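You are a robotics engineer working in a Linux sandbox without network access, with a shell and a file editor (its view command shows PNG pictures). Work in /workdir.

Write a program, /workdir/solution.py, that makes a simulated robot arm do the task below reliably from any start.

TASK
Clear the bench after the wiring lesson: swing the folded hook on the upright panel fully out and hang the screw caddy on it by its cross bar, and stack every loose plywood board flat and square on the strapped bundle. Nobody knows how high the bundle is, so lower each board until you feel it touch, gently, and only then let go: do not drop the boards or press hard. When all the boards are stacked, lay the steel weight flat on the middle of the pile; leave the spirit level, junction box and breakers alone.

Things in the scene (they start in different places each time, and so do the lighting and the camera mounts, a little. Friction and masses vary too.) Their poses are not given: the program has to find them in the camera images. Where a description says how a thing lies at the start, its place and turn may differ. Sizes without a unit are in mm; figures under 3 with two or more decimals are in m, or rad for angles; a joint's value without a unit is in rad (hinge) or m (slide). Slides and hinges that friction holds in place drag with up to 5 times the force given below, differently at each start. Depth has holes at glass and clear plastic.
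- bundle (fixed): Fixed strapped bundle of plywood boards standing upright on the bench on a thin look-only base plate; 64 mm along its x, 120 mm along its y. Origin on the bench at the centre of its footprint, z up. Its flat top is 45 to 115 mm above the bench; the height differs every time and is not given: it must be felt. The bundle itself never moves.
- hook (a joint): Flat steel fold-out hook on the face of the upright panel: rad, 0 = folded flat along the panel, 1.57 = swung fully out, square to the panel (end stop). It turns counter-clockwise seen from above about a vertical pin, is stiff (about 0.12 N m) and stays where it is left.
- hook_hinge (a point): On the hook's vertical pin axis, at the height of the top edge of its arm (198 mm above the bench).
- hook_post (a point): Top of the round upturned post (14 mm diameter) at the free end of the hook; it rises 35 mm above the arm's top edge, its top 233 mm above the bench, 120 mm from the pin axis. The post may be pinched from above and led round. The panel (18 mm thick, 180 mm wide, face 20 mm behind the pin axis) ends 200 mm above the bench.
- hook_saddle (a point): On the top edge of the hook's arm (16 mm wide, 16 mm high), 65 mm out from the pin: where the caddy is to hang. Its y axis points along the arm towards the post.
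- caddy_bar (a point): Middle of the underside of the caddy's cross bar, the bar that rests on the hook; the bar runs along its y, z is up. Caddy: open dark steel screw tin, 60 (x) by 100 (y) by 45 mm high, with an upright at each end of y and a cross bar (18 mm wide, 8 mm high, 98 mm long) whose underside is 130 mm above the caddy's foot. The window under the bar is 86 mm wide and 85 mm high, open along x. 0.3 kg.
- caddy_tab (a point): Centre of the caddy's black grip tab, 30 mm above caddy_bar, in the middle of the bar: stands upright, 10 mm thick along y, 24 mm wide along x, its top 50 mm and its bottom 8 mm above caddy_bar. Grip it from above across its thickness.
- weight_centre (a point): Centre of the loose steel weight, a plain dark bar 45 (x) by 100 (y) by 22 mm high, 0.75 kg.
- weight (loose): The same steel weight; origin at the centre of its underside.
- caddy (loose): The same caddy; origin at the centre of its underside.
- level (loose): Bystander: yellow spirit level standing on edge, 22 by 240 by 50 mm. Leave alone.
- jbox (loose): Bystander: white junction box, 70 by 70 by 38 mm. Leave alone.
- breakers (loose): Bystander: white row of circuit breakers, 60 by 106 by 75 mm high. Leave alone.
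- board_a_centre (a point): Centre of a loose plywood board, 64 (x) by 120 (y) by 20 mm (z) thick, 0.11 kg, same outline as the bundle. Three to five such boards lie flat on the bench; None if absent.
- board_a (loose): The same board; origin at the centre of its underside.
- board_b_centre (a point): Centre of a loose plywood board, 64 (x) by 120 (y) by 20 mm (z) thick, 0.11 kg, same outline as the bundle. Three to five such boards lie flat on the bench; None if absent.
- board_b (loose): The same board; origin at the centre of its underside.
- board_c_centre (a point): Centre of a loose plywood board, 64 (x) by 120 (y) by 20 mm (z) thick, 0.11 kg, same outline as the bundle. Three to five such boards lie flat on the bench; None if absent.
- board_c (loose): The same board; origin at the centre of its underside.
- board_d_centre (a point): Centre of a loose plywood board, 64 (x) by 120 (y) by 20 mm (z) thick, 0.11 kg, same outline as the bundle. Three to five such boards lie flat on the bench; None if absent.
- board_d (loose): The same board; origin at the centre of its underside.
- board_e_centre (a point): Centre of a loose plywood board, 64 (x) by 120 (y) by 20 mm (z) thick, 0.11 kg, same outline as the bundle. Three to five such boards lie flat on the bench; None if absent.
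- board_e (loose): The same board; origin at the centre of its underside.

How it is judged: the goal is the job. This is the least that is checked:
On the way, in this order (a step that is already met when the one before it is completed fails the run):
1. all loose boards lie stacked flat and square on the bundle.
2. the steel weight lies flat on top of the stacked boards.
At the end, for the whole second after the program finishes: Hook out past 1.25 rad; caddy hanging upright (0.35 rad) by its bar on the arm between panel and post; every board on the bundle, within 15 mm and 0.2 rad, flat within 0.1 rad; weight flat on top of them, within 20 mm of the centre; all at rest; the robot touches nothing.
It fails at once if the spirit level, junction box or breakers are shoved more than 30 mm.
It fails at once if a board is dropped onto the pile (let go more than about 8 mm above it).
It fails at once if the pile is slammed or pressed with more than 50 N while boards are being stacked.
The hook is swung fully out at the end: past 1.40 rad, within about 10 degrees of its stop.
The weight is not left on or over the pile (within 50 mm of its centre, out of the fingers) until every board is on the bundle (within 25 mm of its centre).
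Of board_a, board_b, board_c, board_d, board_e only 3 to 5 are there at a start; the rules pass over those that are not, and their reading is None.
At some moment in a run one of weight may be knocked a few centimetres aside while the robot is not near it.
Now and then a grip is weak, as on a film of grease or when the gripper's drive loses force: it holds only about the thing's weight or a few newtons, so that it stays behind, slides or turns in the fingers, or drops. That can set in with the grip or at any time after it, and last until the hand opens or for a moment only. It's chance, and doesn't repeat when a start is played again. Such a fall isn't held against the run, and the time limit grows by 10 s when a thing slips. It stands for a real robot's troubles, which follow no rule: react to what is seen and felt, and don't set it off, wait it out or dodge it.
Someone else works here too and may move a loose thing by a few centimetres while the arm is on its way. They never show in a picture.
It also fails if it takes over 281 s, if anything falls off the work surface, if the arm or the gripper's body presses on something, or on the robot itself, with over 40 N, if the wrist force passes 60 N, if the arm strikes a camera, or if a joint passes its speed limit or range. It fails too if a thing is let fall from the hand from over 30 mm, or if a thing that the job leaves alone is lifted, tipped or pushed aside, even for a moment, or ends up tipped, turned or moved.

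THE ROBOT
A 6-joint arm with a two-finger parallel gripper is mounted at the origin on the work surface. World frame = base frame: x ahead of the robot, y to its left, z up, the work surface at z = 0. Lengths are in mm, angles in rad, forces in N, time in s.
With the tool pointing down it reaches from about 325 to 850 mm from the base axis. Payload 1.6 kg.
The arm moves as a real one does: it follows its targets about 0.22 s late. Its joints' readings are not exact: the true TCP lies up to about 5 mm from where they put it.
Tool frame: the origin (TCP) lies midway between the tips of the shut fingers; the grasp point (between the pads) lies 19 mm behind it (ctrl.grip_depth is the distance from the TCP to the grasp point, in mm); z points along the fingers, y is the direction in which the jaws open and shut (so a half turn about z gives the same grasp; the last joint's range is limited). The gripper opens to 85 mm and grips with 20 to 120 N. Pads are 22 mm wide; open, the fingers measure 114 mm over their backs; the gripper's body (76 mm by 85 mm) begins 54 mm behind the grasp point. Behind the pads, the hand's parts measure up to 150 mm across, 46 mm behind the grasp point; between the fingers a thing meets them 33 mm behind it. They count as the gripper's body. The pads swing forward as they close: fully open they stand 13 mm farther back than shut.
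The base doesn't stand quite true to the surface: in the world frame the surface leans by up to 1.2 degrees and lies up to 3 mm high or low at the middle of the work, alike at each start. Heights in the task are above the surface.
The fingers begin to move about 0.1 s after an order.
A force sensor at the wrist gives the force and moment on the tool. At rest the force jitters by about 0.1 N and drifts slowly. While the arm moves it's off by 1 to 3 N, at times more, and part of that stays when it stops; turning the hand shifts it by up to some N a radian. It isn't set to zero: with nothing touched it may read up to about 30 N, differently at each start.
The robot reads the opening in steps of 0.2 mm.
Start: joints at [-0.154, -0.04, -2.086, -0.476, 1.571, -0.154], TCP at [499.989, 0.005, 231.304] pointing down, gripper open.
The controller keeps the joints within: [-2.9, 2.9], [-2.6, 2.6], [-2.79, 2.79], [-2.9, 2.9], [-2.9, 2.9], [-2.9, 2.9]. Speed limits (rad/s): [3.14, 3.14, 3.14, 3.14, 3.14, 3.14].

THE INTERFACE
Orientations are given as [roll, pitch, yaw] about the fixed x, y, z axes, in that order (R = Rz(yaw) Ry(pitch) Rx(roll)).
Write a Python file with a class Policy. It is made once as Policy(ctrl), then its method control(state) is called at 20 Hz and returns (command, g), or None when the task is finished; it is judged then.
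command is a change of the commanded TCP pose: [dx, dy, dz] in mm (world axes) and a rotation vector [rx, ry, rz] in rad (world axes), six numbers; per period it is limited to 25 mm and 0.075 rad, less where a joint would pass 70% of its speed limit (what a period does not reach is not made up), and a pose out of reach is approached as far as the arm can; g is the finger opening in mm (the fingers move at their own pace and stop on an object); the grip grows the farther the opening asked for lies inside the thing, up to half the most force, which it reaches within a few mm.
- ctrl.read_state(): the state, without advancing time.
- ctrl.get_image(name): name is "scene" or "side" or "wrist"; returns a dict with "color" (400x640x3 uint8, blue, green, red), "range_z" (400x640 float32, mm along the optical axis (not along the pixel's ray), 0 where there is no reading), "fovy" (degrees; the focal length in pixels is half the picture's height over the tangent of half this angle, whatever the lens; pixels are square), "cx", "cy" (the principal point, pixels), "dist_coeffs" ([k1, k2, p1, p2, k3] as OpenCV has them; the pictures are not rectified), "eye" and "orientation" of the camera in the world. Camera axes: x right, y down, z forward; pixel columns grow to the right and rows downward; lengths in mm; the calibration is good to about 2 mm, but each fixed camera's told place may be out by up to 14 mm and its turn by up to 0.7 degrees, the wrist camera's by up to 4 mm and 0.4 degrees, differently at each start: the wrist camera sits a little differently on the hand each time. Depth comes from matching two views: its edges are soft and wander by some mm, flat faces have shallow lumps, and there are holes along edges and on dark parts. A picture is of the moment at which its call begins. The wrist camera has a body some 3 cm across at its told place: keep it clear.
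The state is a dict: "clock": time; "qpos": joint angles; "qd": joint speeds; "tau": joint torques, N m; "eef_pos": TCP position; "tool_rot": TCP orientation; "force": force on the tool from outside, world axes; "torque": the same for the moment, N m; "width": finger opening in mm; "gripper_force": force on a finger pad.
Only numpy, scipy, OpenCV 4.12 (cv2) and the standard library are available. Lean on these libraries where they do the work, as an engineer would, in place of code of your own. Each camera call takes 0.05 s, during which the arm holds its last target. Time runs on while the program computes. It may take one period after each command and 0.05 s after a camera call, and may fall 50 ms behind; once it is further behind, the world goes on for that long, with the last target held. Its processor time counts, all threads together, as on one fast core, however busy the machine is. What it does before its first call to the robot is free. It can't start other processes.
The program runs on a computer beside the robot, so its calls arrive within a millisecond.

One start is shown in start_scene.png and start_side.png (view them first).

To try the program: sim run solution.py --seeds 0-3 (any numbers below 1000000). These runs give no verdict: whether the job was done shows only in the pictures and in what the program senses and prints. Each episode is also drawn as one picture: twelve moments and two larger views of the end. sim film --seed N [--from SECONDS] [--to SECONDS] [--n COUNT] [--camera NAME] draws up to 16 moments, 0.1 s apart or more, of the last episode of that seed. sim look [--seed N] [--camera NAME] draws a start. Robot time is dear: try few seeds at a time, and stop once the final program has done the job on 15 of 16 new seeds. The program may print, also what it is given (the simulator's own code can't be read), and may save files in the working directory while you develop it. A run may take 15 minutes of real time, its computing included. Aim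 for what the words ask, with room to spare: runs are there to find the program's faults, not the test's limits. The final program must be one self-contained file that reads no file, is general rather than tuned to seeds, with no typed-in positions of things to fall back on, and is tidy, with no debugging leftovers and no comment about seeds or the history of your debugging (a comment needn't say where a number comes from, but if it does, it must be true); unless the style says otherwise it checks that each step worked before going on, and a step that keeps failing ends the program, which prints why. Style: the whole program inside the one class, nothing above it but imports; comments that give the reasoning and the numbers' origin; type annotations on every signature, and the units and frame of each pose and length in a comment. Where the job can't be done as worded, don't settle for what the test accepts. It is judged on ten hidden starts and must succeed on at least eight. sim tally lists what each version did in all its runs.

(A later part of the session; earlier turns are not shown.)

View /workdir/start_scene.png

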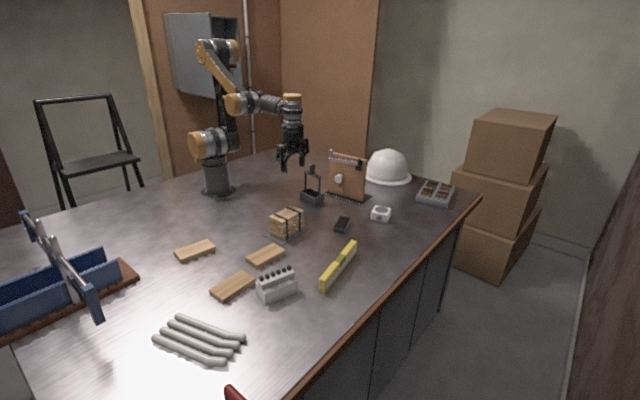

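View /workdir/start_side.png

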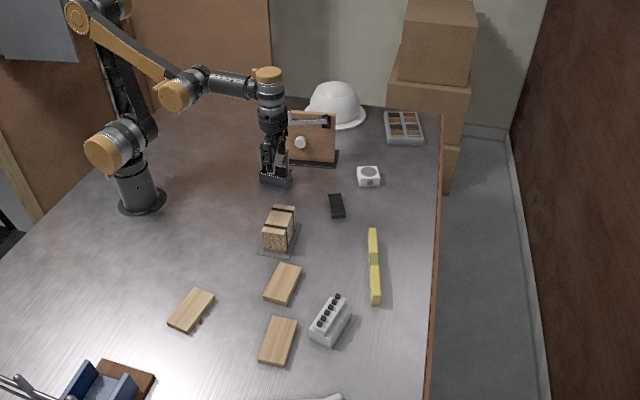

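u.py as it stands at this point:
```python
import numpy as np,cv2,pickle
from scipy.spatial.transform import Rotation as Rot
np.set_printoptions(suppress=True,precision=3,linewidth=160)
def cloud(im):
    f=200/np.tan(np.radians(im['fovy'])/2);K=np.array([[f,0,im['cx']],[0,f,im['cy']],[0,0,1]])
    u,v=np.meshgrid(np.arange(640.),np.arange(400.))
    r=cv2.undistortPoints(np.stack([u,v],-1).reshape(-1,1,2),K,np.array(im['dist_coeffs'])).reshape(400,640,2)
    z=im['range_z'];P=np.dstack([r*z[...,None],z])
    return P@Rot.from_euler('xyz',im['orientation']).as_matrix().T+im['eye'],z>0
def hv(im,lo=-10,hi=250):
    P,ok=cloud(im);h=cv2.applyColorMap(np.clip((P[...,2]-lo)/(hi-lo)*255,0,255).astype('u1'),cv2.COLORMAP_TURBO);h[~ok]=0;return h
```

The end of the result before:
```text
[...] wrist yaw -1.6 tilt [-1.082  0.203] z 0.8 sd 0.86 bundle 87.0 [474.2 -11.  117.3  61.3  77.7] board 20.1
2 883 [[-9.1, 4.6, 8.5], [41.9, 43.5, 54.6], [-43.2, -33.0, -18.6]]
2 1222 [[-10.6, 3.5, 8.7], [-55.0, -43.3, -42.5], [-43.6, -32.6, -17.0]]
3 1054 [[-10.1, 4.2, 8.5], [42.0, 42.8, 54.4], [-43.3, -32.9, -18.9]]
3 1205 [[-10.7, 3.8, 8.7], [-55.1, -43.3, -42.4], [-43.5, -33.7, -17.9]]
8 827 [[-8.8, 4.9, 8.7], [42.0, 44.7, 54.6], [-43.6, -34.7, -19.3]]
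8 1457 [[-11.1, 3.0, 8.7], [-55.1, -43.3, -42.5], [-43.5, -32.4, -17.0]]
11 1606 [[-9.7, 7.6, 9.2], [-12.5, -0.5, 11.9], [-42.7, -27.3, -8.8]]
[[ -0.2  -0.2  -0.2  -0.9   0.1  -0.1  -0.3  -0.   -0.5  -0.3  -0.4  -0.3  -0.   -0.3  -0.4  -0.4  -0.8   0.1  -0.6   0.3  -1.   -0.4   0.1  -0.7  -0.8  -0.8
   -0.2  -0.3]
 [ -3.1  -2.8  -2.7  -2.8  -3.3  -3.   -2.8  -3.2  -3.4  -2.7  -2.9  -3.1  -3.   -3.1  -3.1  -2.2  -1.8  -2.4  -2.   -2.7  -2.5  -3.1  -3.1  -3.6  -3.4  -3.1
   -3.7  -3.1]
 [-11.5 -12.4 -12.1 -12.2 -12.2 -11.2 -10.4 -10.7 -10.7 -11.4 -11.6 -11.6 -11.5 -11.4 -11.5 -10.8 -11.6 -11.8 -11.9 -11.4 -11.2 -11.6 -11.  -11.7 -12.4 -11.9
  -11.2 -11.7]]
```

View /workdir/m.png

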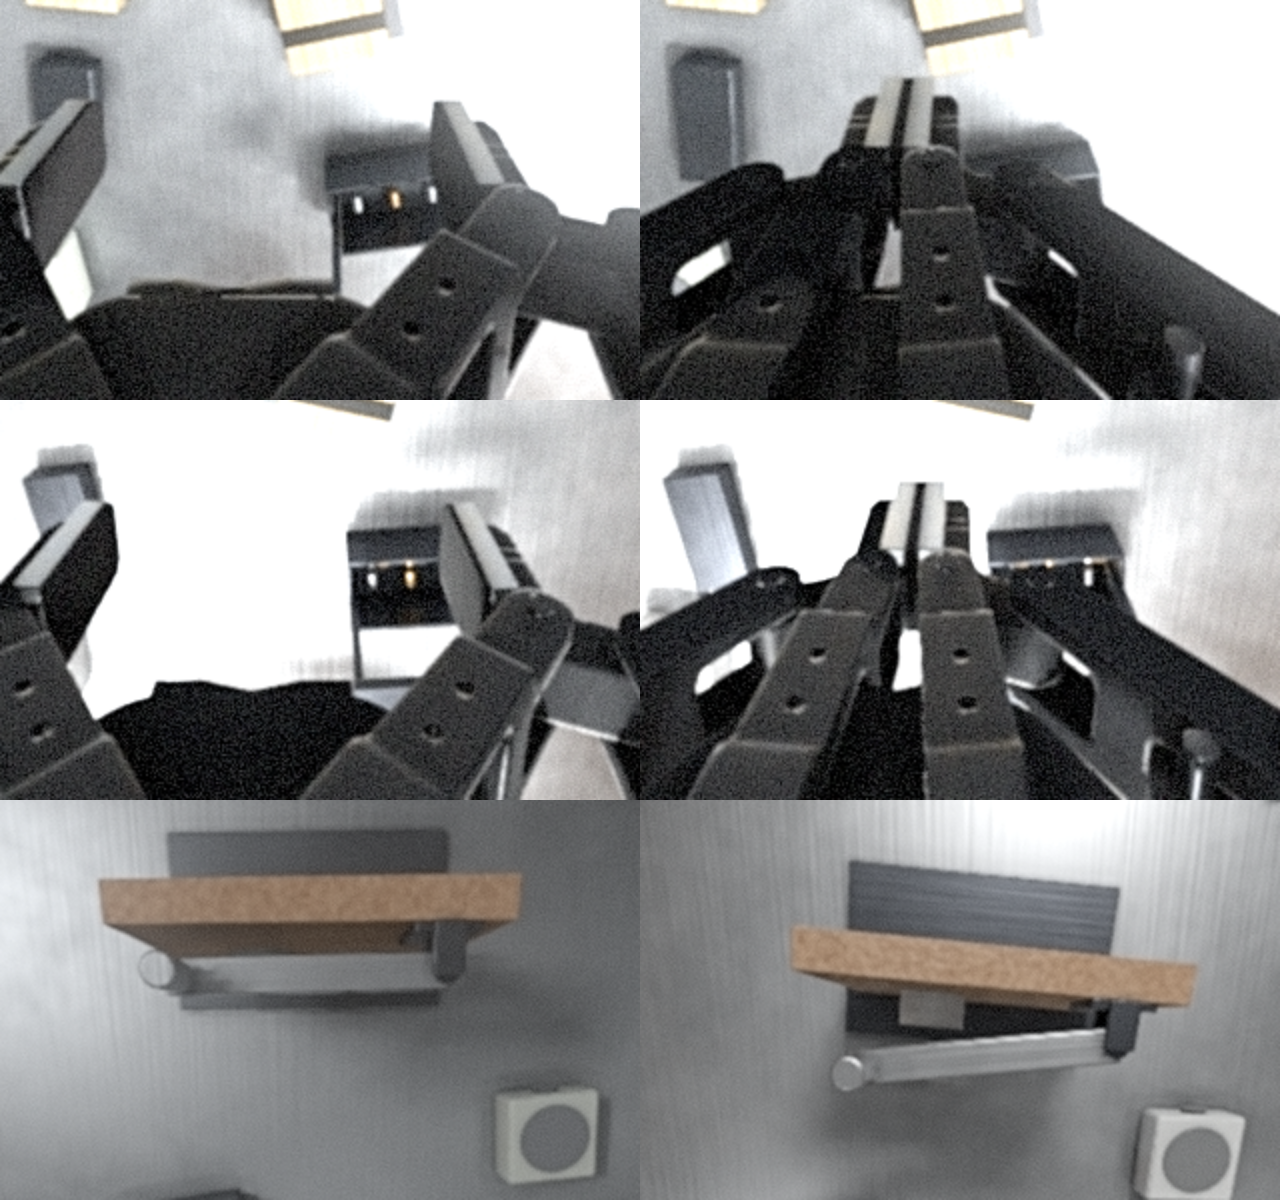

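```bash
cd /workdir; cat > solution.py <<'E'
from collections.abc import Callable, Generator
from itertools import product
from typing import Any, NamedTuple

import cv2
import numpy as np
from scipy.spatial.transform import Rotation


class Policy:
    """Swings the hook out, hangs the caddy, stacks the boards and lays the weight on them.

    Units: mm, rad, N, s. Unless a comment says otherwise, places are in the BENCH frame: the world
    frame tilted and shifted so that z is the height above the bench as the wrist camera sees it.
    A "pose" is [x, y, z, roll, pitch, yaw] of the TCP in that frame, roll and pitch counted from
    pointing straight down. The wrist camera sits on the tool's +x side; the jaws move along its y.

    Every step is a generator that yields one command per period. A step that goes wrong raises
    Setback and is begun again from a new picture; one that keeps going wrong ends the program.
    """

    Command = tuple[np.ndarray, float]  # change of pose (world frame; mm, rad), opening (mm)
    Steps = Generator[Command, None, Any]

    class Setback(Exception):
        """A step went wrong and may be tried again."""

    class Failure(Exception):
        """The job cannot be finished."""

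    class View(NamedTuple):
        """One wrist picture, pixel by pixel."""
        points: np.ndarray   # mm, bench frame
        in_tool: np.ndarray  # mm, tool frame
        valid: np.ndarray    # has a trustworthy depth
        scene: np.ndarray    # valid, and not the hand or what is in it
        wood: np.ndarray     # has the colour of plywood
        brown: np.ndarray    # has any warm colour, unlike steel

    class Face(NamedTuple):
        """A flat rectangle."""
        centre: np.ndarray  # mm, bench frame
        axes: np.ndarray    # columns: short side, long side, upward normal; bench frame
        size: np.ndarray    # mm: short side, long side

    class Hook(NamedTuple):
        pin: np.ndarray  # mm, bench frame, x and y
        folded: float    # rad, bench frame: heading of the arm when folded flat
        angle: float     # rad, swung out from there

    # Sizes from the task, mm.
    BOARD = (64.0, 120.0, 20.0)
    WEIGHT = (45.0, 100.0, 22.0)
    PANEL_TOP, PANEL_LENGTH = 200.0, 180.0
    PIN_OFF_PANEL = 29.0  # from the panel's middle plane: half of 18 thick, plus 20
    ARM_TOP, POST_TOP, POST_RADIUS, SADDLE_RADIUS = 198.0, 233.0, 120.0, 65.0
    BAR_UNDER, BAR_TOP, BAR_LENGTH, TAB_THICKNESS = 130.0, 138.0, 98.0, 10.0
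    FULL_OPENING = 85.0

    PERIOD = 0.05       # s
    TIME_LIMIT = 281.0  # s
    TRAVEL_Z = 285.0    # mm: clears the tallest thing, the tab of the hanging caddy (248)
    TOUCH = 2.5         # N: several times the force noise at creeping speed
    CREEP = 7.0         # mm/s

    def __init__(self, ctrl: Any) -> None:
        self.ctrl = ctrl
        self.state: dict = {}
        self.steps = self._job()
        self.opening = self.FULL_OPENING  # mm, as ordered
        self.held: float | None = None    # mm, width of the thing in the fingers
        self.sent_pos = np.zeros(3)           # mm, world frame: commanded TCP position
        self.sent_rot = Rotation.identity()   # world frame: commanded TCP orientation
        self.bench_rot = Rotation.identity()  # bench frame to world frame
        self.bench_origin = np.zeros(3)       # mm, world frame
        self.eye_shift = np.zeros(3)  # mm, tool frame: true less told place of the wrist camera
        self.rays: np.ndarray | None = None  # camera frame, per mm of depth
        self.bundle: Policy.Face | None = None  # its top
        self.panel_at = np.zeros(2)   # mm, bench frame; this and the next three: as last seen
        self.caddy_at = np.zeros(2)
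        self.weight_at: np.ndarray | None = None
        self.boards_at: list[np.ndarray] = []
        self.pin_along: float | None = None  # mm along the panel, from its middle to the pin
        self.board_count = 0
        self.stacked = 0

    def control(self, state: dict) -> Command | None:
        self.state = state
        try:
            return next(self.steps, None)
        except self.Failure as why:
            self._say(f"giving up: {why}")
            return None

    def _say(self, text: str) -> None:
        print(f"{self.state['clock']:6.1f} s  {text}")

    # ------------------------------------------------------------------ the job

    def _job(self) -> Steps:
        yield from self._persist("survey", self._survey, 2)
        yield from self._persist("feeling the bundle", self._feel_bundle, 3)
        yield from self._persist("hook", self._swing_hook, 3)
        yield from self._persist("caddy", self._hang_caddy, 5)
        while self.stacked < self.board_count:
            yield from self._persist("board", self._stack_board, 6)
        yield from self._persist("weight", self._lay_weight, 5)
        self._say("done")

    def _persist(self, name: str, step: Callable[[], Steps], tries: int) -> Steps:
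        for _ in range(tries):
            try:
                return (yield from step())
            except self.Setback as why:
                self._say(f"{name}: {why}")
                last = str(why)
            try:
                yield from self._withdraw()
            except self.Setback as why:
                raise self.Failure(f"{name}: cannot withdraw: {why}") from why
        raise self.Failure(f"{name} went wrong {tries} times, at last: {last}")

    def _withdraw(self) -> Steps:
        """Sets down whatever is still held, where it is, and rises to travelling height."""
        if self.held is not None:
            try:
                yield from self._creep(self._at_height(0.0), 20.0, 4.0)
            except self.Setback:
                pass  # it fell out on the way: nothing is left to set down
            yield from self._release()
        yield from self._move(self._at_height(max(self.TRAVEL_Z, self._pose()[2])), limit=25.0)

    # ------------------------------------------------------------------ survey

    def _survey(self) -> Steps:
        self.sent_pos = np.array(self.state["eef_pos"], float)
        self.sent_rot = Rotation.from_euler("xyz", self.state["tool_rot"])
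        # The arm sags below its target until it first moves, so take the reading again after that.
        yield from self._move(self._at_height(380.0), settle=False)
        yield from self._wait(1.0)
        self.sent_pos = np.array(self.state["eef_pos"], float)
        self.sent_rot = Rotation.from_euler("xyz", self.state["tool_rot"])
        self._calibrate_on_fingers(self._look(set_tilt=True))

        views = yield from self._sweep()
        bundles = [face for view in views for face in self._faces(view, view.scene & (view.points[..., 2] > 35))
                   if self._has_size(face, self.BOARD) and self._tilt(face) < 0.1
                   and face.centre[2] < 125 and self._wood_share(view, face) > 0.5]
        panels = [p for p in map(self._find_panel, views) if p is not None]
        caddies = [c for c in map(self._find_bar, views) if c is not None]
        for name, found in (("bundle", bundles), ("panel", panels), ("caddy", caddies)):
            if not found:
                raise self.Setback(f"no {name} seen")
        self.bundle = bundles[0]
        self.panel_at, self.caddy_at = panels[0][0], caddies[0][0][:2]
        self._list_loose(views)
        self.board_count = len(self.boards_at)
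        if not 3 <= self.board_count <= 5 or self.weight_at is None:
            raise self.Setback(f"saw {self.board_count} boards, and the weight at {self.weight_at}")
        self._say(f"{self.board_count} boards to stack")

    def _sweep(self) -> Steps:
        """Returns three overlapping views that together cover the arm's reach ahead of it."""
        views = []
        headings = (-0.6, 0.0, 0.6)
        for heading in headings if self._pose()[1] < 100 else headings[::-1]:
            yield from self._travel(np.r_[540.0 * self._unit(heading), 400.0, 0.0, 0.0, heading])
            views.append(self._look())
        return views

    def _list_loose(self, views: list[View]) -> None:
        """Notes roughly where the boards off the pile and the weight are."""
        self.boards_at = []
        for view in views:
            for face in self._board_faces(view):
                place = face.centre[:2]
                if not self._on_pile(face) and all(np.linalg.norm(place - p) > 30 for p in self.boards_at):
                    self.boards_at.append(place)
            for face in self._weight_faces(view):
                self.weight_at = face.centre[:2]

    def _calibrate_on_fingers(self, view: View) -> None:
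        """Finds the camera's sideways mounting error from where it sees the open pads."""
        x, y, z = np.moveaxis(view.in_tool, -1, 0)
        pads = view.valid & (abs(x) < 20) & (z > -45) & (z < -15) & (abs(y) < 62)
        if min(np.count_nonzero(pads & (y > 0)), np.count_nonzero(pads & (y < 0))) < 100:
            raise self.Setback("the wrist camera does not see the fingers")
        front = np.percentile(x[pads], 85)  # truly at 11, half the pad's width
        inner = pads & (x < front - 3)      # the inner faces, truly symmetric about y = 0
        middle = (np.median(y[inner & (y > 0)]) + np.median(y[inner & (y < 0)])) / 2
        self.eye_shift[:2] += np.clip([11.0 - front, -middle], -5.0, 5.0)

    def _feel_bundle(self) -> Steps:
        """Measures the bundle from close by, then touches its top with the shut fingertips.

        The touch also shows the camera's mounting error along the fingers.
        """
        yield from self._travel(self._over_pile(self.TRAVEL_Z))
        yield from self._move(self._over_pile(self.bundle.centre[2] + 110))
        view = self._look()
        top = self._nearest(self._pile_faces(view), self.bundle.centre[:2], 30.0)
        if top is None:
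            raise self.Setback("the bundle's top is not seen")
        self.bundle = top
        self.opening = 0.0
        yield from self._move(self._over_pile(top.centre[2] + 10))
        if not (yield from self._creep(self._over_pile(top.centre[2] - 8), self.CREEP, self.TOUCH)):
            raise self.Setback("no touch where the top was seen")
        error = self._pose()[2] - top.centre[2]
        if abs(error) > 7:
            raise self.Setback(f"touch {error:.0f} mm from where the top was seen")
        self.eye_shift[2] -= error
        self.bench_origin[2] += error
        self._say(f"bundle {top.centre[2]:.0f} mm high; camera off by {self.eye_shift.round(1)} mm")
        yield from self._move(self._at_height(top.centre[2] + 40), settle=False, limit=25.0)
        self.opening = self.FULL_OPENING

    # ------------------------------------------------------------------ hook and caddy

    def _see_hook(self) -> Steps:
        """Looks at the hook from the robot's side of the panel; returns it and the view."""
        heading = float(np.arctan2(self.panel_at[1], self.panel_at[0]))
        self.opening = self.FULL_OPENING
        panel = None
        yield from self._travel(np.r_[self.panel_at - 40 * self._unit(heading), 370.0, 0.0, 0.0, heading + 0.9])
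        view = self._look()
        panel = self._find_panel(view)
        if panel is None:
            raise self.Setback("the panel is not seen")
        middle, along = panel
        near = np.linalg.norm(view.points[..., :2] - middle, axis=-1) < 190
        spots = self._patches(view, view.scene & near & (abs(view.points[..., 2] - self.POST_TOP) < 4), 15)
        spots = [s for s in spots if np.ptp(s[:, :2], axis=0).max() < 22]
        if not spots:
            raise self.Setback("the hook's post is not seen")
        post = max(spots, key=len)[:, :2].mean(axis=0) - middle
        # The hook opens counter-clockwise, so folded it points a quarter turn clockwise of "out".
        out = np.array([-along[1], along[0]])
        out *= np.sign(out @ post)
        folded = np.array([out[1], -out[0]])
        swung = post @ out - self.PIN_OFF_PANEL
        if self.pin_along is None:  # well conditioned only while the hook is still folded
            self.pin_along = post @ folded - np.sqrt(max(self.POST_RADIUS ** 2 - swung ** 2, 0.0))
        pin = middle + self.pin_along * folded + self.PIN_OFF_PANEL * out
        angle = np.arctan2(swung, post @ folded - self.pin_along)
        return self.Hook(pin, float(np.arctan2(folded[1], folded[0])), float(angle)), view

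    def _swing_hook(self) -> Steps:
        """Leads the post round between nearly shut jaws, on to the end stop.

        The jaws leave the 14 mm post 3 mm of play, so it slides along the pads, and a pin placed a
        little wrongly puts no load on the hinge.
        """
        hook, _ = yield from self._see_hook()
        if hook.angle < 1.5:
            z = self.PANEL_TOP + 11  # fingertips clear of the panel, 22 mm of post between the pads
            mid_yaw = self._yaw_for(hook.pin, hook.folded + np.pi / 4)

            def on_arc(angle: float) -> np.ndarray:  # rad of the hook -> pose
                place = hook.pin + self.POST_RADIUS * self._unit(hook.folded + angle)
                return np.r_[place, z, 0.0, 0.0, mid_yaw + angle - np.pi / 4]

            self.opening = 45.0
            yield from self._travel(on_arc(hook.angle) + [0, 0, 40, 0, 0, 0])
            yield from self._move(on_arc(hook.angle), speed=50.0, limit=8.0)
            yield from self._set_opening(17.0)
            start, near_stop = hook.angle, max(hook.angle, 1.45)
            # The hinge drags with at most 5 N at the post (5 x 0.12 N m over 120 mm).
            yield from self._follow(lambda s: on_arc(start + s * (near_stop - start)),
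                                    0.3 + 2.6 * (near_stop - start), 18.0)
            yield from self._wait(0.4)
            yield from self._creep(on_arc(1.65), 12.0, 8.0)
            yield from self._set_opening(40.0)
            yield from self._move(self._at_height(self.TRAVEL_Z), settle=False)
            hook, _ = yield from self._see_hook()
        if hook.angle < 1.5:
            raise self.Setback(f"it stands at only {hook.angle:.2f} rad")
        self.hook = hook
        self._say(f"hook out at {hook.angle:.2f} rad")

    def _hang_caddy(self) -> Steps:
        """Takes the caddy by its tab, threads its window over the post and lowers it onto the arm."""
        hook = self.hook
        arm = self._unit(hook.folded + hook.angle)
        self.opening = self.FULL_OPENING
        yield from self._travel(np.r_[self.caddy_at, 330.0, 0.0, 0.0, self._yaw_for(self.caddy_at, hook.folded + hook.angle)])
        bar = self._find_bar(self._look())
        if bar is None:
            raise self.Setback("the caddy is not seen standing")
        # Fingertips 9 mm above the bar: the pads cover the upper 33 mm of the tab.
        for z in (225.0, self.BAR_TOP + 9):
            centre, along = bar
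            self.caddy_at = centre[:2]
            pose = np.r_[centre[:2], z, 0.0, 0.0, self._yaw_for(centre, np.arctan2(along[1], along[0]) + np.pi / 2)]
            if z > 200:
                yield from self._travel(pose)
                bar = self._find_bar(self._look())
                if bar is None or np.linalg.norm(bar[0][:2] - centre[:2]) > 8:
                    raise self.Setback("the caddy has moved")
                self.opening = 45.0
            else:
                yield from self._move(np.r_[pose[:2], 195.0, pose[3:]])
                yield from self._move(pose, speed=50.0, limit=8.0)
        yield from self._grip(self.TAB_THICKNESS)

        # The post and arm (182 to 233 high) pass through the middle of the 85 mm window.
        above_bar = pose[2] - self.BAR_UNDER
        thread_z = self.POST_TOP + 17 + above_bar
        yaw = self._yaw_for(hook.pin, hook.folded + hook.angle)
        stage_radius = self.POST_RADIUS + 60  # half the tin (30), half the post (7) and room
        short = stage_radius - (pose[:2] - hook.pin) @ arm
        yield from self._move(pose + [0, 0, 15, 0, 0, 0], speed=80.0)
        if short > 0:
            yield from self._move(self._commanded() + np.r_[short * arm, 0, 0, 0, 0], speed=100.0, limit=8.0)
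        yield from self._move(self._at_height(thread_z), speed=200.0, settle=False)
        yield from self._move(np.r_[hook.pin + stage_radius * arm, thread_z, 0.0, 0.0, yaw], speed=200.0)
        self._look()
        yield from self._move(np.r_[hook.pin + self.SADDLE_RADIUS * arm, thread_z, 0.0, 0.0, yaw], speed=100.0, limit=8.0)
        rest_z = self.ARM_TOP + above_bar
        yield from self._move(self._at_height(rest_z + 10), speed=80.0, limit=8.0)
        touched = yield from self._creep(self._at_height(rest_z - 6), self.CREEP, self.TOUCH)
        self._say(f"caddy touch {touched} {self._pose()[2] - rest_z:.1f}")
        yield from self._release()
        yield from self._move(self._at_height(self.TRAVEL_Z), speed=150.0)
        hook, view = yield from self._see_hook()
        self._say(f"hook {hook.angle:.2f} {self._find_bar(view, self.ARM_TOP + 8)} {hook.pin + 65 * arm}")

    # ------------------------------------------------------------------ boards and weight

    def _pile_top(self) -> float:
        """mm above the bench."""
        return self.bundle.centre[2] + self.stacked * self.BOARD[2]

    def _over_pile(self, z: float) -> np.ndarray:
        """Pose over the middle of the bundle, z mm above the bench, jaws across its width."""
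        place = self.bundle.centre[:2]
        return np.r_[place, z, 0.0, 0.0, self._yaw_for(place, self._heading(self.bundle))]

    def _on_pile(self, face: Face) -> bool:
        offset = face.centre - self.bundle.centre
        return bool(np.linalg.norm(offset[:2]) < 50 and offset[2] > -8)

    def _misfit(self, face: Face) -> tuple[float, float]:
        """How far a face is off the bundle's middle (mm) and turned against it (rad)."""
        turn = self._heading(face) - self._heading(self.bundle)
        return (float(np.linalg.norm((face.centre - self.bundle.centre)[:2])),
                float(abs((turn + np.pi / 2) % np.pi - np.pi / 2)))

    def _stack_board(self) -> Steps:
        """Adds one board to the pile."""
        if not self.boards_at:
            self._list_loose((yield from self._sweep()))
        if not self.boards_at:
            raise self.Setback(f"{self.board_count - self.stacked} boards are missing")
        # Nearest first: beside a tall pile there would be no room for the hand.
        self.boards_at.sort(key=lambda p: np.linalg.norm(p - self.bundle.centre[:2]))
        place = self.boards_at.pop(0)
        yield from self._pick(place, self.BOARD, self._board_faces)
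        yield from self._place(self.BOARD)
        view = self._look()
        top = self._nearest(self._board_faces(view), self.bundle.centre[:2], 50.0)
        off, turn = self._misfit(top)
        self.stacked += 1
        self._say(f"board {self.stacked}: {off:.1f} mm and {turn:.3f} rad off, {top.centre[2] - self._pile_top():.1f}")

    def _lay_weight(self) -> Steps:
        yield from self._pick(self.weight_at, self.WEIGHT, self._weight_faces)
        yield from self._place(self.WEIGHT)
        view = self._look()
        top = self._nearest(self._weight_faces(view), self.bundle.centre[:2], 50.0)
        self._say(f"weight {self._misfit(top)} {top.centre[2] - self._pile_top():.1f}")

    def _pick(self, place: np.ndarray, size: tuple, finder: Callable[[View], list[Face]]) -> Steps:
        """Grips the slab (size in mm) lying near place (mm, x and y) across its width."""
        self.opening = self.FULL_OPENING
        yield from self._travel(np.r_[place, self.TRAVEL_Z, 0.0, 0.0, self._commanded()[5]])
        view = self._look()
        face = self._nearest(finder(view), place, 90.0)
        if face is None:
            raise self.Setback("it is no longer where it was seen")
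        pose, opening = self._plan_grasp(view, face, size)
        back = -self._rotation(pose).apply([0.0, 0.0, 1.0])
        yield from self._travel(pose + np.r_[60 * back, 0, 0, 0])
        # It may have been moved meanwhile, and from close by the camera's errors matter less.
        close = self._nearest(finder(self._look()), face.centre[:2], 8.0)
        if close is None:
            raise self.Setback("it has moved")
        pose[:3] += close.centre - face.centre
        self.opening = opening
        yield from self._move(pose + np.r_[25 * back, 0, 0, 0], settle=False)
        yield from self._move(pose, speed=50.0, limit=8.0)
        yield from self._grip(size[0])

    def _plan_grasp(self, view: View, face: Face, size: tuple) -> tuple[np.ndarray, float]:
        """Returns the pose and opening (mm) that leave the hand the most room round a slab."""
        points = view.points[view.scene]
        points = points[np.linalg.norm(points[:, :2] - face.centre[:2], axis=1) < 170]
        local = (points - face.centre) @ face.axes
        own = (abs(local[:, 0]) < size[0] / 2 + 4) & (abs(local[:, 1]) < size[1] / 2 + 4) & (local[:, 2] < 5)
        points = points[~own & (points[:, 2] > 6)]
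        normal, best = face.axes[:, 2], (-np.inf, 0.0, None, 0.0)
        for sign, slide, opening in product((1, -1), (0, 12, -12, 25, -25), (self.FULL_OPENING, size[0] + 12)):
            x_axis = sign * face.axes[:, 1]
            rot = np.column_stack([x_axis, np.cross(-normal, x_axis), -normal])
            # The pads' tips end 4 mm short of the slab's underside.
            tcp = face.centre + slide * face.axes[:, 1] - (size[2] - 4 + self._pad_setback(size[0])) * normal
            roll, pitch, yaw = Rotation.from_matrix(rot @ np.diag([1.0, -1.0, -1.0])).as_euler("xyz")
            yaw = self._unwrap(tcp, yaw)
            if abs(self._last_joint(tcp, yaw)) > 2.7:
                continue
            room = self._room((points - tcp) @ rot, opening)
            score = min(room, 8.0) - 0.12 * abs(slide) - 2.0 * (opening < self.FULL_OPENING) \
                - 0.3 * abs(yaw - self._commanded()[5])
            if score > best[0]:
                best = (score, room, np.r_[tcp, roll, pitch, yaw], opening)
        self._say(f"grasp room {best[1]:.1f} opening {best[3]} pose {best[2].round(2)} size {face.size.round(1)}")
        if best[1] < 1.5:
            raise self.Setback("no room for the hand")
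        return best[2], best[3]

    def _room(self, points: np.ndarray, opening: float) -> float:
        """Sideways gap (mm) between points (mm, tool frame) and the hand coming down along its z."""
        half = opening / 2
        # Middle x and y, half sizes in x and y, and how far behind the TCP each part begins.
        parts = ((0, half + 7.5, 12, 7.5, self._pad_setback(opening)),  # fingers
                 (0, 0, 20, half + 32.5, 48),                           # knuckles, 150 across when open
                 (0, 0, 38, 43, 72),                                    # body
                 (60, 0, 40, 30, 120))                                  # camera
        gaps = np.full(len(points) + 5, 99.0)
        for x, y, half_x, half_y, behind in parts:
            dx, dy = abs(points[:, 0] - x) - half_x, abs(abs(points[:, 1]) - y) - half_y
            gaps[5:] = np.minimum(gaps[5:], np.where(-points[:, 2] > behind - 3, np.maximum(dx, dy), 99.0))
        return float(np.partition(gaps, 4)[4])  # the four nearest may be stray pixels

    @classmethod
    def _pad_setback(cls, opening: float) -> float:
        """mm that the pads stand behind the TCP: 13 fully open, on the arc of the finger's links."""
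        return 13.0 * (opening / cls.FULL_OPENING) ** 2.5

    def _slab_in_hand(self, size: tuple) -> tuple[np.ndarray, float]:
        """Returns the middle of the held slab's underside (mm, tool frame) and its pitch (rad).

        The pads fix all else. The camera sees the half of the top face on its own side.
        """
        view = self._look(level=False)
        x, y, z = np.moveaxis(view.in_tool, -1, 0)
        points = view.in_tool[view.valid & (x > 16) & (x < 100) & (abs(y) < size[0] / 2 - 6) & (z > -50) & (z < 22)]
        if len(points) < 300:
            raise self.Setback("it is not seen in the fingers")
        normal, offset = self._fit_plane(points, 1.5)  # points along the tool's z: into the slab
        along = np.array([normal[2], 0.0, -normal[0]])
        end = np.percentile(points[abs(points @ normal - offset) < 2] @ along, 99.5)
        middle = (end - size[1] / 2) * along + (offset + size[2]) * normal
        return middle * [1, 0, 1], float(np.arctan2(normal[0], normal[2]))

    def _place(self, size: tuple) -> Steps:
        """Carries the held slab to the pile, lowers it until it touches, lets go and rises."""
        top = self._pile_top()
        start = self._commanded()
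        yield from self._move(np.r_[start[:2], max(start[2] + 30, top + 30, 105.0), 0.0, 0.0, start[5]], speed=250.0)
        self._say(f"in hand {self._slab_in_hand(size)}")
        yield from self._move(self._over_pile(self._commanded()[2]), speed=250.0)
        middle, pitch = self._slab_in_hand(size)
        pose = self._over_pile(top)
        pose[4] = pitch
        pose[:3] -= self._rotation(pose).apply(middle)
        self._say(f"in hand {middle.round(1)} {pitch:.3f}")
        yield from self._move(pose + [0, 0, 8, 0, 0, 0], speed=100.0, limit=8.0)
        touched = yield from self._creep(pose - [0, 0, 5, 0, 0, 0], self.CREEP, self.TOUCH)
        self._say(f"touch {touched} {self._pose()[2] - pose[2]:.1f}")
        yield from self._release()
        yield from self._move(self._at_height(top + size[2] + 110))

    # ------------------------------------------------------------------ seeing

    def _look(self, level: bool = True, set_tilt: bool = False) -> View:
        """Takes a wrist picture. With level, heights are referred to the bench seen in it."""
        state, image = self.ctrl.read_state(), self.ctrl.get_image("wrist")
        depth = image["range_z"]
        if self.rays is None:
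            rows, columns = depth.shape
            focal = rows / 2 / np.tan(np.radians(image["fovy"]) / 2)
            matrix = np.array([[focal, 0, image["cx"]], [0, focal, image["cy"]], [0, 0, 1]])
            pixels = np.dstack(np.meshgrid(np.arange(columns), np.arange(rows))).astype(np.float32)
            flat = cv2.undistortPoints(pixels.reshape(-1, 1, 2), matrix, np.asarray(image["dist_coeffs"]))
            self.rays = np.dstack([flat.reshape(rows, columns, 2), np.ones_like(depth)])
        tool = Rotation.from_euler("xyz", state["tool_rot"])
        camera = tool.inv() * Rotation.from_euler("xyz", image["orientation"])
        eye = tool.inv().apply(image["eye"] - state["eef_pos"]) + self.eye_shift
        in_tool = cv2.transform(self.rays * depth[..., None], np.c_[camera.as_matrix(), eye])

        def in_bench() -> np.ndarray:
            back = self.bench_rot.inv()
            return cv2.transform(in_tool, np.c_[(back * tool).as_matrix(), back.apply(state["eef_pos"] - self.bench_origin)])

        # Soft edges leave pixels afloat between a thing and its background: drop those at jumps.
        kernel = np.ones((3, 3), np.uint8)
        spread = cv2.dilate(depth, kernel) - cv2.erode(np.where(depth > 0, depth, np.float32(1e4)), kernel)
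        valid = (depth > 0) & (spread < 20)
        hand = (depth > 0) & (in_tool[..., 2] < 2) & (abs(in_tool[..., 0]) < 45) & (abs(in_tool[..., 1]) < 85)
        scene = valid & (cv2.dilate(hand.astype(np.uint8), np.ones((7, 7), np.uint8)) == 0)

        points = in_bench()
        tcp = self.bench_rot.inv().apply(state["eef_pos"] - self.bench_origin)
        sample = points[::4, ::4][scene[::4, ::4]]
        # At first the bench may be 15 mm off the frame (1.2 degrees, 3 mm and the camera's error).
        sample = sample[(abs(sample[:, 2]) < (25 if set_tilt else 12)) & (np.linalg.norm(sample[:, :2] - tcp[:2], axis=1) < 350)]
        if level and len(sample) > 500:
            normal, offset = self._fit_plane(sample, 2.0)
            points[..., 2] = points @ normal.astype(np.float32) - offset
            if set_tilt:
                self.bench_origin += self.bench_rot.apply(offset * normal)
                self.bench_rot = self.bench_rot * Rotation.align_vectors([normal], [[0, 0, 1]])[0]
            else:  # the joints' errors make the bench seem higher in some places than in others
                self.bench_origin[2] += (offset - normal[:2] @ tcp[:2]) / normal[2]

        hue, saturation, value = cv2.split(cv2.cvtColor(cv2.blur(image["color"], (3, 3)), cv2.COLOR_BGR2HSV))
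        brown = (hue < 25) & (saturation > 45) & (value > 25)
        return self.View(points, in_tool, valid, scene, brown & (hue >= 12), brown)

    @staticmethod
    def _fit_plane(points: np.ndarray, tolerance: float) -> tuple[np.ndarray, float]:
        """RANSAC: returns n (z positive) and d (mm) of the plane n.p = d that most points lie on."""
        points = points[::max(1, len(points) // 1500)].astype(float)
        a, b, c = points[np.random.default_rng(0).integers(len(points), size=(3, 80))]
        normals = np.cross(b - a, c - a)
        lengths = np.linalg.norm(normals, axis=1)
        normals /= np.maximum(lengths, 1e-9)[:, None]
        on = (abs(points @ normals.T - np.sum(normals * a, axis=1)) < tolerance) & (lengths > 1e-6)
        inliers = on[:, on.sum(axis=0).argmax()]
        for _ in range(3):
            middle = points[inliers].mean(axis=0)
            normal = np.linalg.eigh(np.cov(points[inliers].T))[1][:, 0]
            inliers = abs((points - middle) @ normal) < tolerance
        normal = normal if normal[2] > 0 else -normal
        return normal, float(normal @ middle)

    @staticmethod
    def _regions(mask: np.ndarray, least: int) -> list[tuple[tuple[slice, slice], np.ndarray]]:
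        """Connected parts of a mask with over `least` pixels, largest first, as (window, mask in it)."""
        closed = cv2.morphologyEx(mask.astype(np.uint8), cv2.MORPH_CLOSE, np.ones((3, 3), np.uint8))
        opened = cv2.morphologyEx(closed, cv2.MORPH_OPEN, np.ones((3, 3), np.uint8))
        _, labels, stats, _ = cv2.connectedComponentsWithStats(opened, connectivity=4)
        regions = []
        for label in 1 + np.argsort(-stats[1:, cv2.CC_STAT_AREA]):
            left, top, width, height, _ = stats[label]
            window = np.s_[top:top + height, left:left + width]
            part = (labels[window] == label) & mask[window]
            if np.count_nonzero(part) > least:
                regions.append((window, part))
        return regions

    def _patches(self, view: View, mask: np.ndarray, least: int) -> list[np.ndarray]:
        """The points (mm) of each connected part of a mask."""
        return [view.points[window][part] for window, part in self._regions(mask, least)]

    def _faces(self, view: View, mask: np.ndarray) -> list[Face]:
        """Splits the masked points into flat faces, however they are tilted."""
        faces = []
        for window, rest in self._regions(mask, 150):
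            points = view.points[window]
            for _ in range(4):  # a heap of things shows several faces
                if np.count_nonzero(rest) < 150:
                    break
                normal, offset = self._fit_plane(points[rest], 2.0)
                on = rest & (abs(points @ normal - offset) < 3.0)
                rest = rest & ~on
                for inner, part in self._regions(on, 150):
                    faces.append(self._rectangle(points[inner][part], normal, offset))
        return faces

    def _rectangle(self, points: np.ndarray, normal: np.ndarray, offset: float) -> Face:
        """The smallest rectangle round points (mm) in the plane normal.p = offset."""
        basis = Rotation.align_vectors([normal], [[0, 0, 1]])[0].as_matrix()
        middle, sides, degrees = cv2.minAreaRect((points @ basis[:, :2]).astype(np.float32))
        turn = np.radians(degrees) + (np.pi / 2 if sides[0] > sides[1] else 0.0)
        return self.Face(basis @ [*middle, offset], basis @ Rotation.from_euler("z", turn).as_matrix(), np.sort(sides))

    @staticmethod
    def _has_size(face: Face, size: tuple) -> bool:
        """Whether the face measures size[0] by size[1] mm, allowing for the soft edges."""
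        return bool(np.all(abs(face.size - size[:2]) < 9))

    @staticmethod
    def _tilt(face: Face) -> float:
        return float(np.arccos(min(face.axes[2, 2], 1.0)))

    @staticmethod
    def _heading(face: Face) -> float:
        """rad, bench frame: direction of the long side."""
        return float(np.arctan2(face.axes[1, 1], face.axes[0, 1]))

    @staticmethod
    def _nearest(faces: list[Face], place: np.ndarray, within: float) -> Face | None:
        """The face nearest to place (mm, x and y), if any is within so many mm."""
        near = [face for face in faces if np.linalg.norm(face.centre[:2] - place) < within]
        return min(near, key=lambda face: np.linalg.norm(face.centre[:2] - place), default=None)

    @staticmethod
    def _wood_share(view: View, face: Face) -> float:
        local = abs((view.points[::2, ::2] - face.centre) @ face.axes)
        on = view.valid[::2, ::2] & np.all(local < np.r_[face.size / 2, 3.0], axis=-1)
        return float(view.wood[::2, ::2][on].mean()) if on.any() else 0.0

    def _pile_faces(self, view: View) -> list[Face]:
        return [f for f in self._faces(view, view.scene & (view.points[..., 2] > 35)) if self._has_size(f, self.BOARD)]

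    def _board_faces(self, view: View) -> list[Face]:
        faces = self._faces(view, view.scene & view.wood & (view.points[..., 2] > 6))
        return [f for f in faces if self._has_size(f, self.BOARD)]

    def _weight_faces(self, view: View) -> list[Face]:
        faces = self._faces(view, view.scene & ~view.brown & (view.points[..., 2] > 6))
        return [f for f in faces if self._has_size(f, self.WEIGHT) and self._tilt(f) < 0.2 and (abs(f.centre[2] - 22) < 5 or self._on_pile(f))]

    def _strip(self, points: np.ndarray) -> tuple[np.ndarray, np.ndarray, np.ndarray]:
        """Middle (mm, x and y), direction, and length and width (mm) of a long level strip."""
        flat = points[:, :2].astype(float)
        axes = np.linalg.eigh(np.cov(flat.T))[1][:, ::-1]
        low, high = np.percentile(flat @ axes, [0.5, 99.5], axis=0)
        return axes @ (low + high) / 2, axes[:, 0], high - low

    def _find_panel(self, view: View) -> tuple[np.ndarray, np.ndarray] | None:
        """Middle (mm, x and y) and direction of the panel's top edge; its colour tells it from the hook."""
        for points in self._patches(view, view.scene & view.brown & (abs(view.points[..., 2] - self.PANEL_TOP) < 3), 200):
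            middle, along, (length, width) = self._strip(points)
            if abs(length - self.PANEL_LENGTH) < 12 and width < 28:
                return middle, along
        return None

    def _find_bar(self, view: View, height: float = BAR_TOP) -> tuple[np.ndarray, np.ndarray] | None:
        """Middle (mm) and direction of the top of the caddy's cross bar, sought near a height (mm)."""
        z = view.points[..., 2]
        for tab in self._patches(view, view.scene & ~view.brown & (abs(z - height - 42) < 5), 12):
            if np.ptp(tab[:, :2], axis=0).max() > 35:
                continue
            near = np.linalg.norm(view.points[..., :2] - tab[:, :2].mean(axis=0), axis=-1) < 62
            points = view.points[view.scene & near & (abs(z - height) < 3)]
            if len(points) > 60:
                middle, along, (length, width) = self._strip(points)
                if abs(length - self.BAR_LENGTH) < 14 and width < 28:
                    return np.r_[middle, np.median(points[:, 2])], along
        return None

    # ------------------------------------------------------------------ moving

    @staticmethod
    def _unit(heading: float) -> np.ndarray:
        return np.array([np.cos(heading), np.sin(heading)])

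    @staticmethod
    def _rotation(pose: np.ndarray) -> Rotation:
        """Tool frame to bench frame."""
        return Rotation.from_euler("xyz", pose[3:] + [np.pi, 0.0, 0.0])

    @staticmethod
    def _last_joint(place: np.ndarray, yaw: float) -> float:
        """rad, for the tool pointing down at place (mm); 0.15 is the offset in the start pose."""
        return float(np.arctan2(place[1], place[0]) - 0.15 - yaw)

    def _unwrap(self, place: np.ndarray, yaw: float) -> float:
        """The same yaw, less the whole turns that the last joint cannot make."""
        return yaw + 2 * np.pi * round(self._last_joint(place, yaw) / (2 * np.pi))

    def _yaw_for(self, place: np.ndarray, heading: float) -> float:
        """Of the two yaws that lay the tool's x along a heading, the reachable one nearest to now."""
        yaws = [self._unwrap(place, heading + turn) for turn in (0.0, np.pi)]
        now = self._commanded()[5]
        return min(yaws, key=lambda yaw: (abs(self._last_joint(place, yaw)) > 2.5, abs(yaw - now)))

    def _to_pose(self, position: np.ndarray, rotation: Rotation) -> np.ndarray:
        """From a position (mm) and orientation in the world frame."""
        back = self.bench_rot.inv()
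        place = back.apply(position - self.bench_origin)
        roll, pitch, yaw = (back * rotation * Rotation.from_euler("x", np.pi)).as_euler("xyz")
        return np.r_[place, roll, pitch, self._unwrap(place, yaw)]

    def _pose(self) -> np.ndarray:
        return self._to_pose(self.state["eef_pos"], Rotation.from_euler("xyz", self.state["tool_rot"]))

    def _commanded(self) -> np.ndarray:
        return self._to_pose(self.sent_pos, self.sent_rot)

    def _at_height(self, z: float) -> np.ndarray:
        """The commanded pose, moved to z mm above the bench."""
        pose = self._commanded()
        pose[2] = z
        return pose

    def _tick(self, pose: np.ndarray | None = None) -> Steps:
        """One period: aims at the pose (or stays), and notices a thing lost from the fingers."""
        change = np.zeros(6)
        if pose is not None:
            shift = self.bench_rot.apply(pose[:3]) + self.bench_origin - self.sent_pos
            turn = (self.bench_rot * self._rotation(pose) * self.sent_rot.inv()).as_rotvec()
            # Just inside the interface's 25 mm and 0.075 rad, so that nothing is clipped unseen.
            change = np.r_[shift, turn] / max(1.0, np.linalg.norm(shift) / 24, np.linalg.norm(turn) / 0.072)
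            self.sent_pos = self.sent_pos + change[:3]
            self.sent_rot = Rotation.from_rotvec(change[3:]) * self.sent_rot
        yield change, self.opening
        if self.held is not None and self.state["width"] < self.held - 5:
            self.held = None
            raise self.Setback("it slipped out of the fingers")

    def _wait(self, seconds: float) -> Steps:
        for _ in range(round(seconds / self.PERIOD)):
            yield from self._tick()

    def _follow(self, path: Callable[[float], np.ndarray], seconds: float, limit: float, settle: bool = True) -> Steps:
        """Follows path(0..1) -> pose with least jerk; backs off if the force changes by limit N."""
        rest = np.array(self.state["force"])
        count = int(np.ceil(seconds / self.PERIOD))
        for step in range(1, count + (30 if settle else 1)):
            t = min(step / count, 1.0)
            pose = path(t ** 3 * (10 - 15 * t + 6 * t * t))
            before = self._pose()
            yield from self._tick(pose)
            force = np.linalg.norm(self.state["force"] - rest)
            if force > limit:
                for _ in range(6):
                    yield from self._tick(before)
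                raise self.Setback(f"bumped into something with {force:.0f} N")
            error = abs(self._pose() - pose)
            if step >= count and error[:3].max() < 1.0 and error[3:].max() < 0.008:
                return

    def _move(self, goal: np.ndarray, speed: float = 400.0, limit: float = 15.0, settle: bool = True) -> Steps:
        """Goes straight to a pose, at up to speed mm/s, 1.3 rad/s and 1500 mm/s^2."""
        start = self._commanded()
        length, turn = np.linalg.norm(goal[:3] - start[:3]), np.linalg.norm(goal[3:] - start[3:])
        # A least-jerk move peaks at 1.875 times its mean speed, and at 5.77 length / time^2.
        seconds = max(1.875 * length / speed, 1.875 * turn / 1.3, np.sqrt(5.77 * length / 1500), 0.1)
        yield from self._follow(lambda s: start + s * (goal - start), seconds, limit, settle)

    def _travel(self, goal: np.ndarray) -> Steps:
        """Takes the empty hand to a pose, keeping to travelling height while it goes sideways."""
        if self._commanded()[2] < self.TRAVEL_Z - 2:
            yield from self._move(self._at_height(self.TRAVEL_Z), settle=False)
        if goal[2] < self.TRAVEL_Z:
            yield from self._move(np.r_[goal[:2], self.TRAVEL_Z, goal[3:]], settle=False)
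        yield from self._move(goal)

    def _creep(self, goal: np.ndarray, speed: float, threshold: float) -> Steps:
        """Goes towards a pose at speed mm/s until threshold N resist; returns whether they did."""
        start = self._commanded()
        length = np.linalg.norm(goal[:3] - start[:3])
        direction = self.bench_rot.apply((goal - start)[:3] / length)
        readings = []
        for _ in range(4):
            yield from self._tick()
            readings.append(self.state["force"])
        rest = np.mean(readings, axis=0)
        count = int(np.ceil(length / speed / self.PERIOD))
        for step in range(1, count + 8):  # the arm lags: watch on after the last command
            yield from self._tick(start + min(step / count, 1.0) * (goal - start))
            if (rest - self.state["force"]) @ direction > threshold:
                # The target has run ahead of the arm: take it back, or the force would go on rising.
                here = self._pose()
                yield from self._tick(here)
                return True
        return False

    def _set_opening(self, opening: float) -> Steps:
        """Orders an opening (mm) and waits until the fingers stand still."""
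        self.opening = opening
        yield from self._wait(0.25)
        for _ in range(30):
            before = self.state["width"]
            yield from self._wait(0.1)
            if abs(self.state["width"] - before) < 0.3:
                return

    def _grip(self, width: float) -> Steps:
        """Closes on a thing width mm across, with the full grip."""
        yield from self._set_opening(max(width - 12, 0.0))
        found = self.state["width"]
        if abs(found - width) > 4:
            yield from self._set_opening(min(found + 25, self.FULL_OPENING))
            raise self.Setback(f"the fingers closed to {found:.0f} mm, not {width:.0f}")
        self.held = width

    def _release(self) -> Steps:
        self.held = None
        yield from self._set_opening(min(self.state["width"] + 25, self.FULL_OPENING))
E
cat > devtail.py <<'E'


import pickle as _pk, time as _tm, traceback as _tb
_Base = Policy
class _Ctrl:
    def __init__(s, c): s.c=c; s.ims=[]; s.owner=None
    def read_state(s): return s.c.read_state()
    def get_image(s, n):
        st=dict(s.c.read_state()); im=s.c.get_image(n); o=s.owner
        s.ims.append((im,st,o.bench_rot.as_quat(),o.bench_origin.copy(),o.eye_shift.copy())); return im
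class Policy(_Base):
    def __init__(s, c):
        w=_Ctrl(c); super().__init__(w); w.owner=s; s.log=[]
    def control(s, st):
        try: r=super().control(st)
        except Exception: print(_tb.format_exc()); r=None
        s.log.append((dict(st),s.sent_pos.copy(),s.opening))
        if r is None or st['clock']>278:
            n='d/r_%d.pkl'%(_tm.time()*100%1e8); _pk.dump((s.ctrl.ims,s.log),open(n,'wb')); print('saved',n); return None
        return r
E
cat > dev.sh <<'E'
cat solution.py devtail.py $2 > dev.py; sim run dev.py --seeds $1
E
cat > off.py <<'E'
from u import *
from solution import Policy
class C:
    def read_state(s): return s.st
    def get_image(s,n): return s.im
def view(rec,p=None,**k):
    im,st,q,o,e=rec; c=C();c.im=im;c.st=st;p=p or Policy(c);p.ctrl=c;p.state=st;p.bench_rot=Rot.from_quat(q);p.bench_origin=o.copy();p.eye_shift=e.copy()
    p.sent_pos=st['eef_pos'];p.sent_rot=Rot.from_euler('xyz',st['tool_rot'])
    return p,p._look(**k)
def load(n): return pickle.load(open(n if '/' in n else f'd/r_{n}.pkl','rb'))
def show(recs,out='m.png',cols=2,depth=True):
    t=[]
    for r in recs:
        a=r[0]['color'].copy();cv2.putText(a,'%.1f'%r[1]['clock'],(5,25),0,.8,(0,255,0),2);t.append(a)
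        if depth:t.append(hv(r[0]))
    while len(t)%cols:t.append(t[0]*0)
    cv2.imwrite(out,np.vstack([np.hstack(t[i:i+cols]) for i in range(0,len(t),cols)]))
E
cat > a2.py <<'E'
from off import *
import glob,time
for f in sorted(glob.glob('d/ex_*')):
  ims,log=pickle.load(open(f,'rb'));p=None;q=np.array([0,0,0,1.]);o=np.zeros(3);e=np.zeros(3)
  for k,(n,im,st) in enumerate(ims[2:11]):
    t=time.time();p,v=view((im,st,q,o,e),p,set_tilt=k==0)
    if k==0: p._calibrate_on_fingers(v);print(p.eye_shift);p.bundle=p.Face(np.array([480,0,60.]),np.eye(3),None)
    q,o,e=p.bench_rot.as_quat(),p.bench_origin,p.eye_shift
    print(k,time.time()-t,'panel',p._find_panel(v),'bar',p._find_bar(v))
    for nm in('_pile_faces','_board_faces','_weight_faces'):
        t=time.time();print('  ',nm,[np.r_[a.centre,a.size].round().astype(int).tolist() for a in getattr(p,nm)(v)],round(time.time()-t,2))
E
python3 a2.py
```

```text
[1.586 3.615 0.   ]
0 0.03444814682006836 panel None bar (array([432.292, 204.527, 138.102]), array([-0.982, -0.188]))
   _pile_faces [[484, 16, 67, 66, 118]] 0.01
   _board_faces [[656, -6, 20, 65, 118], [565, -348, 20, 62, 121], [566, -174, 20, 62, 121], [417, -344, 20, 62, 119], [410, -184, 20, 64, 120]] 0.01
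   _weight_faces [] 0.01
1 0.005887746810913086 panel None bar (array([428.512, 202.501, 138.026]), array([-0.984, -0.176]))
   _pile_faces [[484, 14, 67, 63, 117]] 0.01
   _board_faces [[657, -10, 20, 61, 118], [567, -351, 20, 61, 123], [566, -177, 20, 58, 119], [419, -346, 20, 61, 121], [412, -187, 20, 62, 120]] 0.01
   _weight_faces [[678, 145, 22, 45, 99]] 0.02
2 0.0046291351318359375 panel None bar None
   _pile_faces [[353, -632, 65, 60, 118], [488, 14, 67, 64, 121]] 0.01
   _board_faces [[660, -10, 20, 64, 120], [570, -351, 20, 59, 117], [571, -178, 20, 59, 116], [422, -347, 20, 61, 116], [416, -189, 20, 61, 114]] 0.01
   _weight_faces [] 0.02
3 0.0043392181396484375 panel (array([530.655, 427.68 ]), array([-1.   , -0.008])) bar (array([424.502, 203.121, 138.054]), array([-0.985, -0.175]))
   _pile_faces [[481, 14, 67, 64, 119]] 0.02
   _board_faces [[653, -9, 20, 61, 120], [563, -178, 20, 63, 122], [408, -188, 20, 64, 125]] 0.02
   _weight_faces [[674, 144, 22, 45, 100]] 0.02
4 0.00477290153503418 panel None bar None
   _pile_faces [[537, 403, 148, 68, 126], [480, 13, 67, 65, 121]] 0.02
   _board_faces [[652, -9, 20, 63, 121], [406, -189, 20, 64, 124]] 0.01
   _weight_faces [[674, 144, 22, 45, 100]] 0.02
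5 0.004239320755004883 panel (array([528.578, 426.76 ]), array([-1.   , -0.014])) bar None
   _pile_faces [] 0.01
   _board_faces [] 0.01
   _weight_faces [] 0.01
6 0.004150390625 panel None bar None
   _pile_faces [[483, 12, 67, 65, 118]] 0.01
   _board_faces [[656, -10, 20, 67, 116], [411, -190, 20, 63, 122], [567, -179, 20, 61, 122]] 0.01
   _weight_faces [[678, 143, 22, 47, 100]] 0.01
7 0.0041790008544921875 panel None bar (array([428.589, 201.665, 138.034]), array([-0.984, -0.177]))
   _pile_faces [[484, 13, 67, 65, 119]] 0.01
   _board_faces [[657, -10, 20, 63, 117], [567, -352, 20, 62, 124], [566, -177, 20, 61, 120], [418, -347, 20, 61, 120], [411, -188, 20, 63, 120]] 0.01
   _weight_faces [[678, 144, 22, 45, 100]] 0.01
8 0.003984212875366211 panel None bar None
   _pile_faces [[485, 13, 67, 64, 120]] 0.01
   _board_faces [[657, -9, 20, 66, 119]] 0.01
   _weight_faces [] 0.01
[2.959 0.364 0.   ]
0 0.027062177658081055 panel None bar None
   _pile_faces [[470, -14, 87, 66, 119]] 0.01
   _board_faces [[573, -183, 20, 63, 122], [555, -341, 20, 64, 122], [411, -343, 20, 66, 123], [412, -190, 20, 63, 122]] 0.01
   _weight_faces [] 0.01
1 0.004575252532958984 panel None bar (array([422.394, 181.229, 138.224]), array([-0.996, -0.09 ]))
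   _pile_faces [[472, -14, 87, 65, 116]] 0.01
   _board_faces [[558, -341, 20, 63, 122], [576, -183, 20, 62, 121], [414, -342, 20, 65, 122], [416, -190, 20, 62, 120]] 0.01
   _weight_faces [[683, 150, 22, 45, 101]] 0.02
2 0.004599094390869141 panel None bar None
   _pile_faces [[352, -632, 63, 57, 116], [477, -15, 87, 65, 120]] 0.01
   _board_faces [[580, -183, 20, 63, 119], [562, -341, 20, 63, 119], [420, -343, 20, 64, 120], [419, -190, 20, 64, 119]] 0.01
   _weight_faces [] 0.02
3 0.004209041595458984 panel (array([546.11 , 399.694]), array([-0.997,  0.081])) bar (array([415.119, 182.387, 138.133]), array([-0.995, -0.095]))
   _pile_faces [[467, -14, 87, 63, 120]] 0.01
   _board_faces [[571, -183, 20, 62, 124], [410, -191, 20, 62, 123]] 0.01
   _weight_faces [[678, 149, 22, 45, 100]] 0.02
4 0.004630088806152344 panel (array([545.359, 399.551]), array([-0.996,  0.085])) bar None
   _pile_faces [[466, -15, 87, 63, 123]] 0.01
   _board_faces [[407, -195, 20, 64, 119]] 0.01
   _weight_faces [[677, 150, 22, 45, 100]] 0.02
5 0.004306316375732422 panel (array([544.422, 400.453]), array([-0.996,  0.087])) bar None
   _pile_faces [] 0.02
   _board_faces [] 0.01
   _weight_faces [] 0.02
6 0.004455089569091797 panel None bar None
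   _pile_faces [[472, -13, 87, 63, 120]] 0.01
   _board_faces [[576, -183, 20, 62, 122], [415, -189, 20, 59, 122]] 0.01
   _weight_faces [[684, 151, 22, 47, 100]] 0.01
7 0.0045928955078125 panel None bar None
   _pile_faces [[473, -14, 87, 65, 119]] 0.01
   _board_faces [[557, -341, 20, 64, 122], [576, -183, 20, 63, 122], [414, -343, 20, 65, 124], [415, -191, 20, 63, 122]] 0.01
   _weight_faces [[683, 150, 22, 45, 101]] 0.01
8 0.0042116641998291016 panel None bar None
   _pile_faces [[471, -13, 87, 64, 119]] 0.01
   _board_faces [] 0.01
   _weight_faces [] 0.01
```

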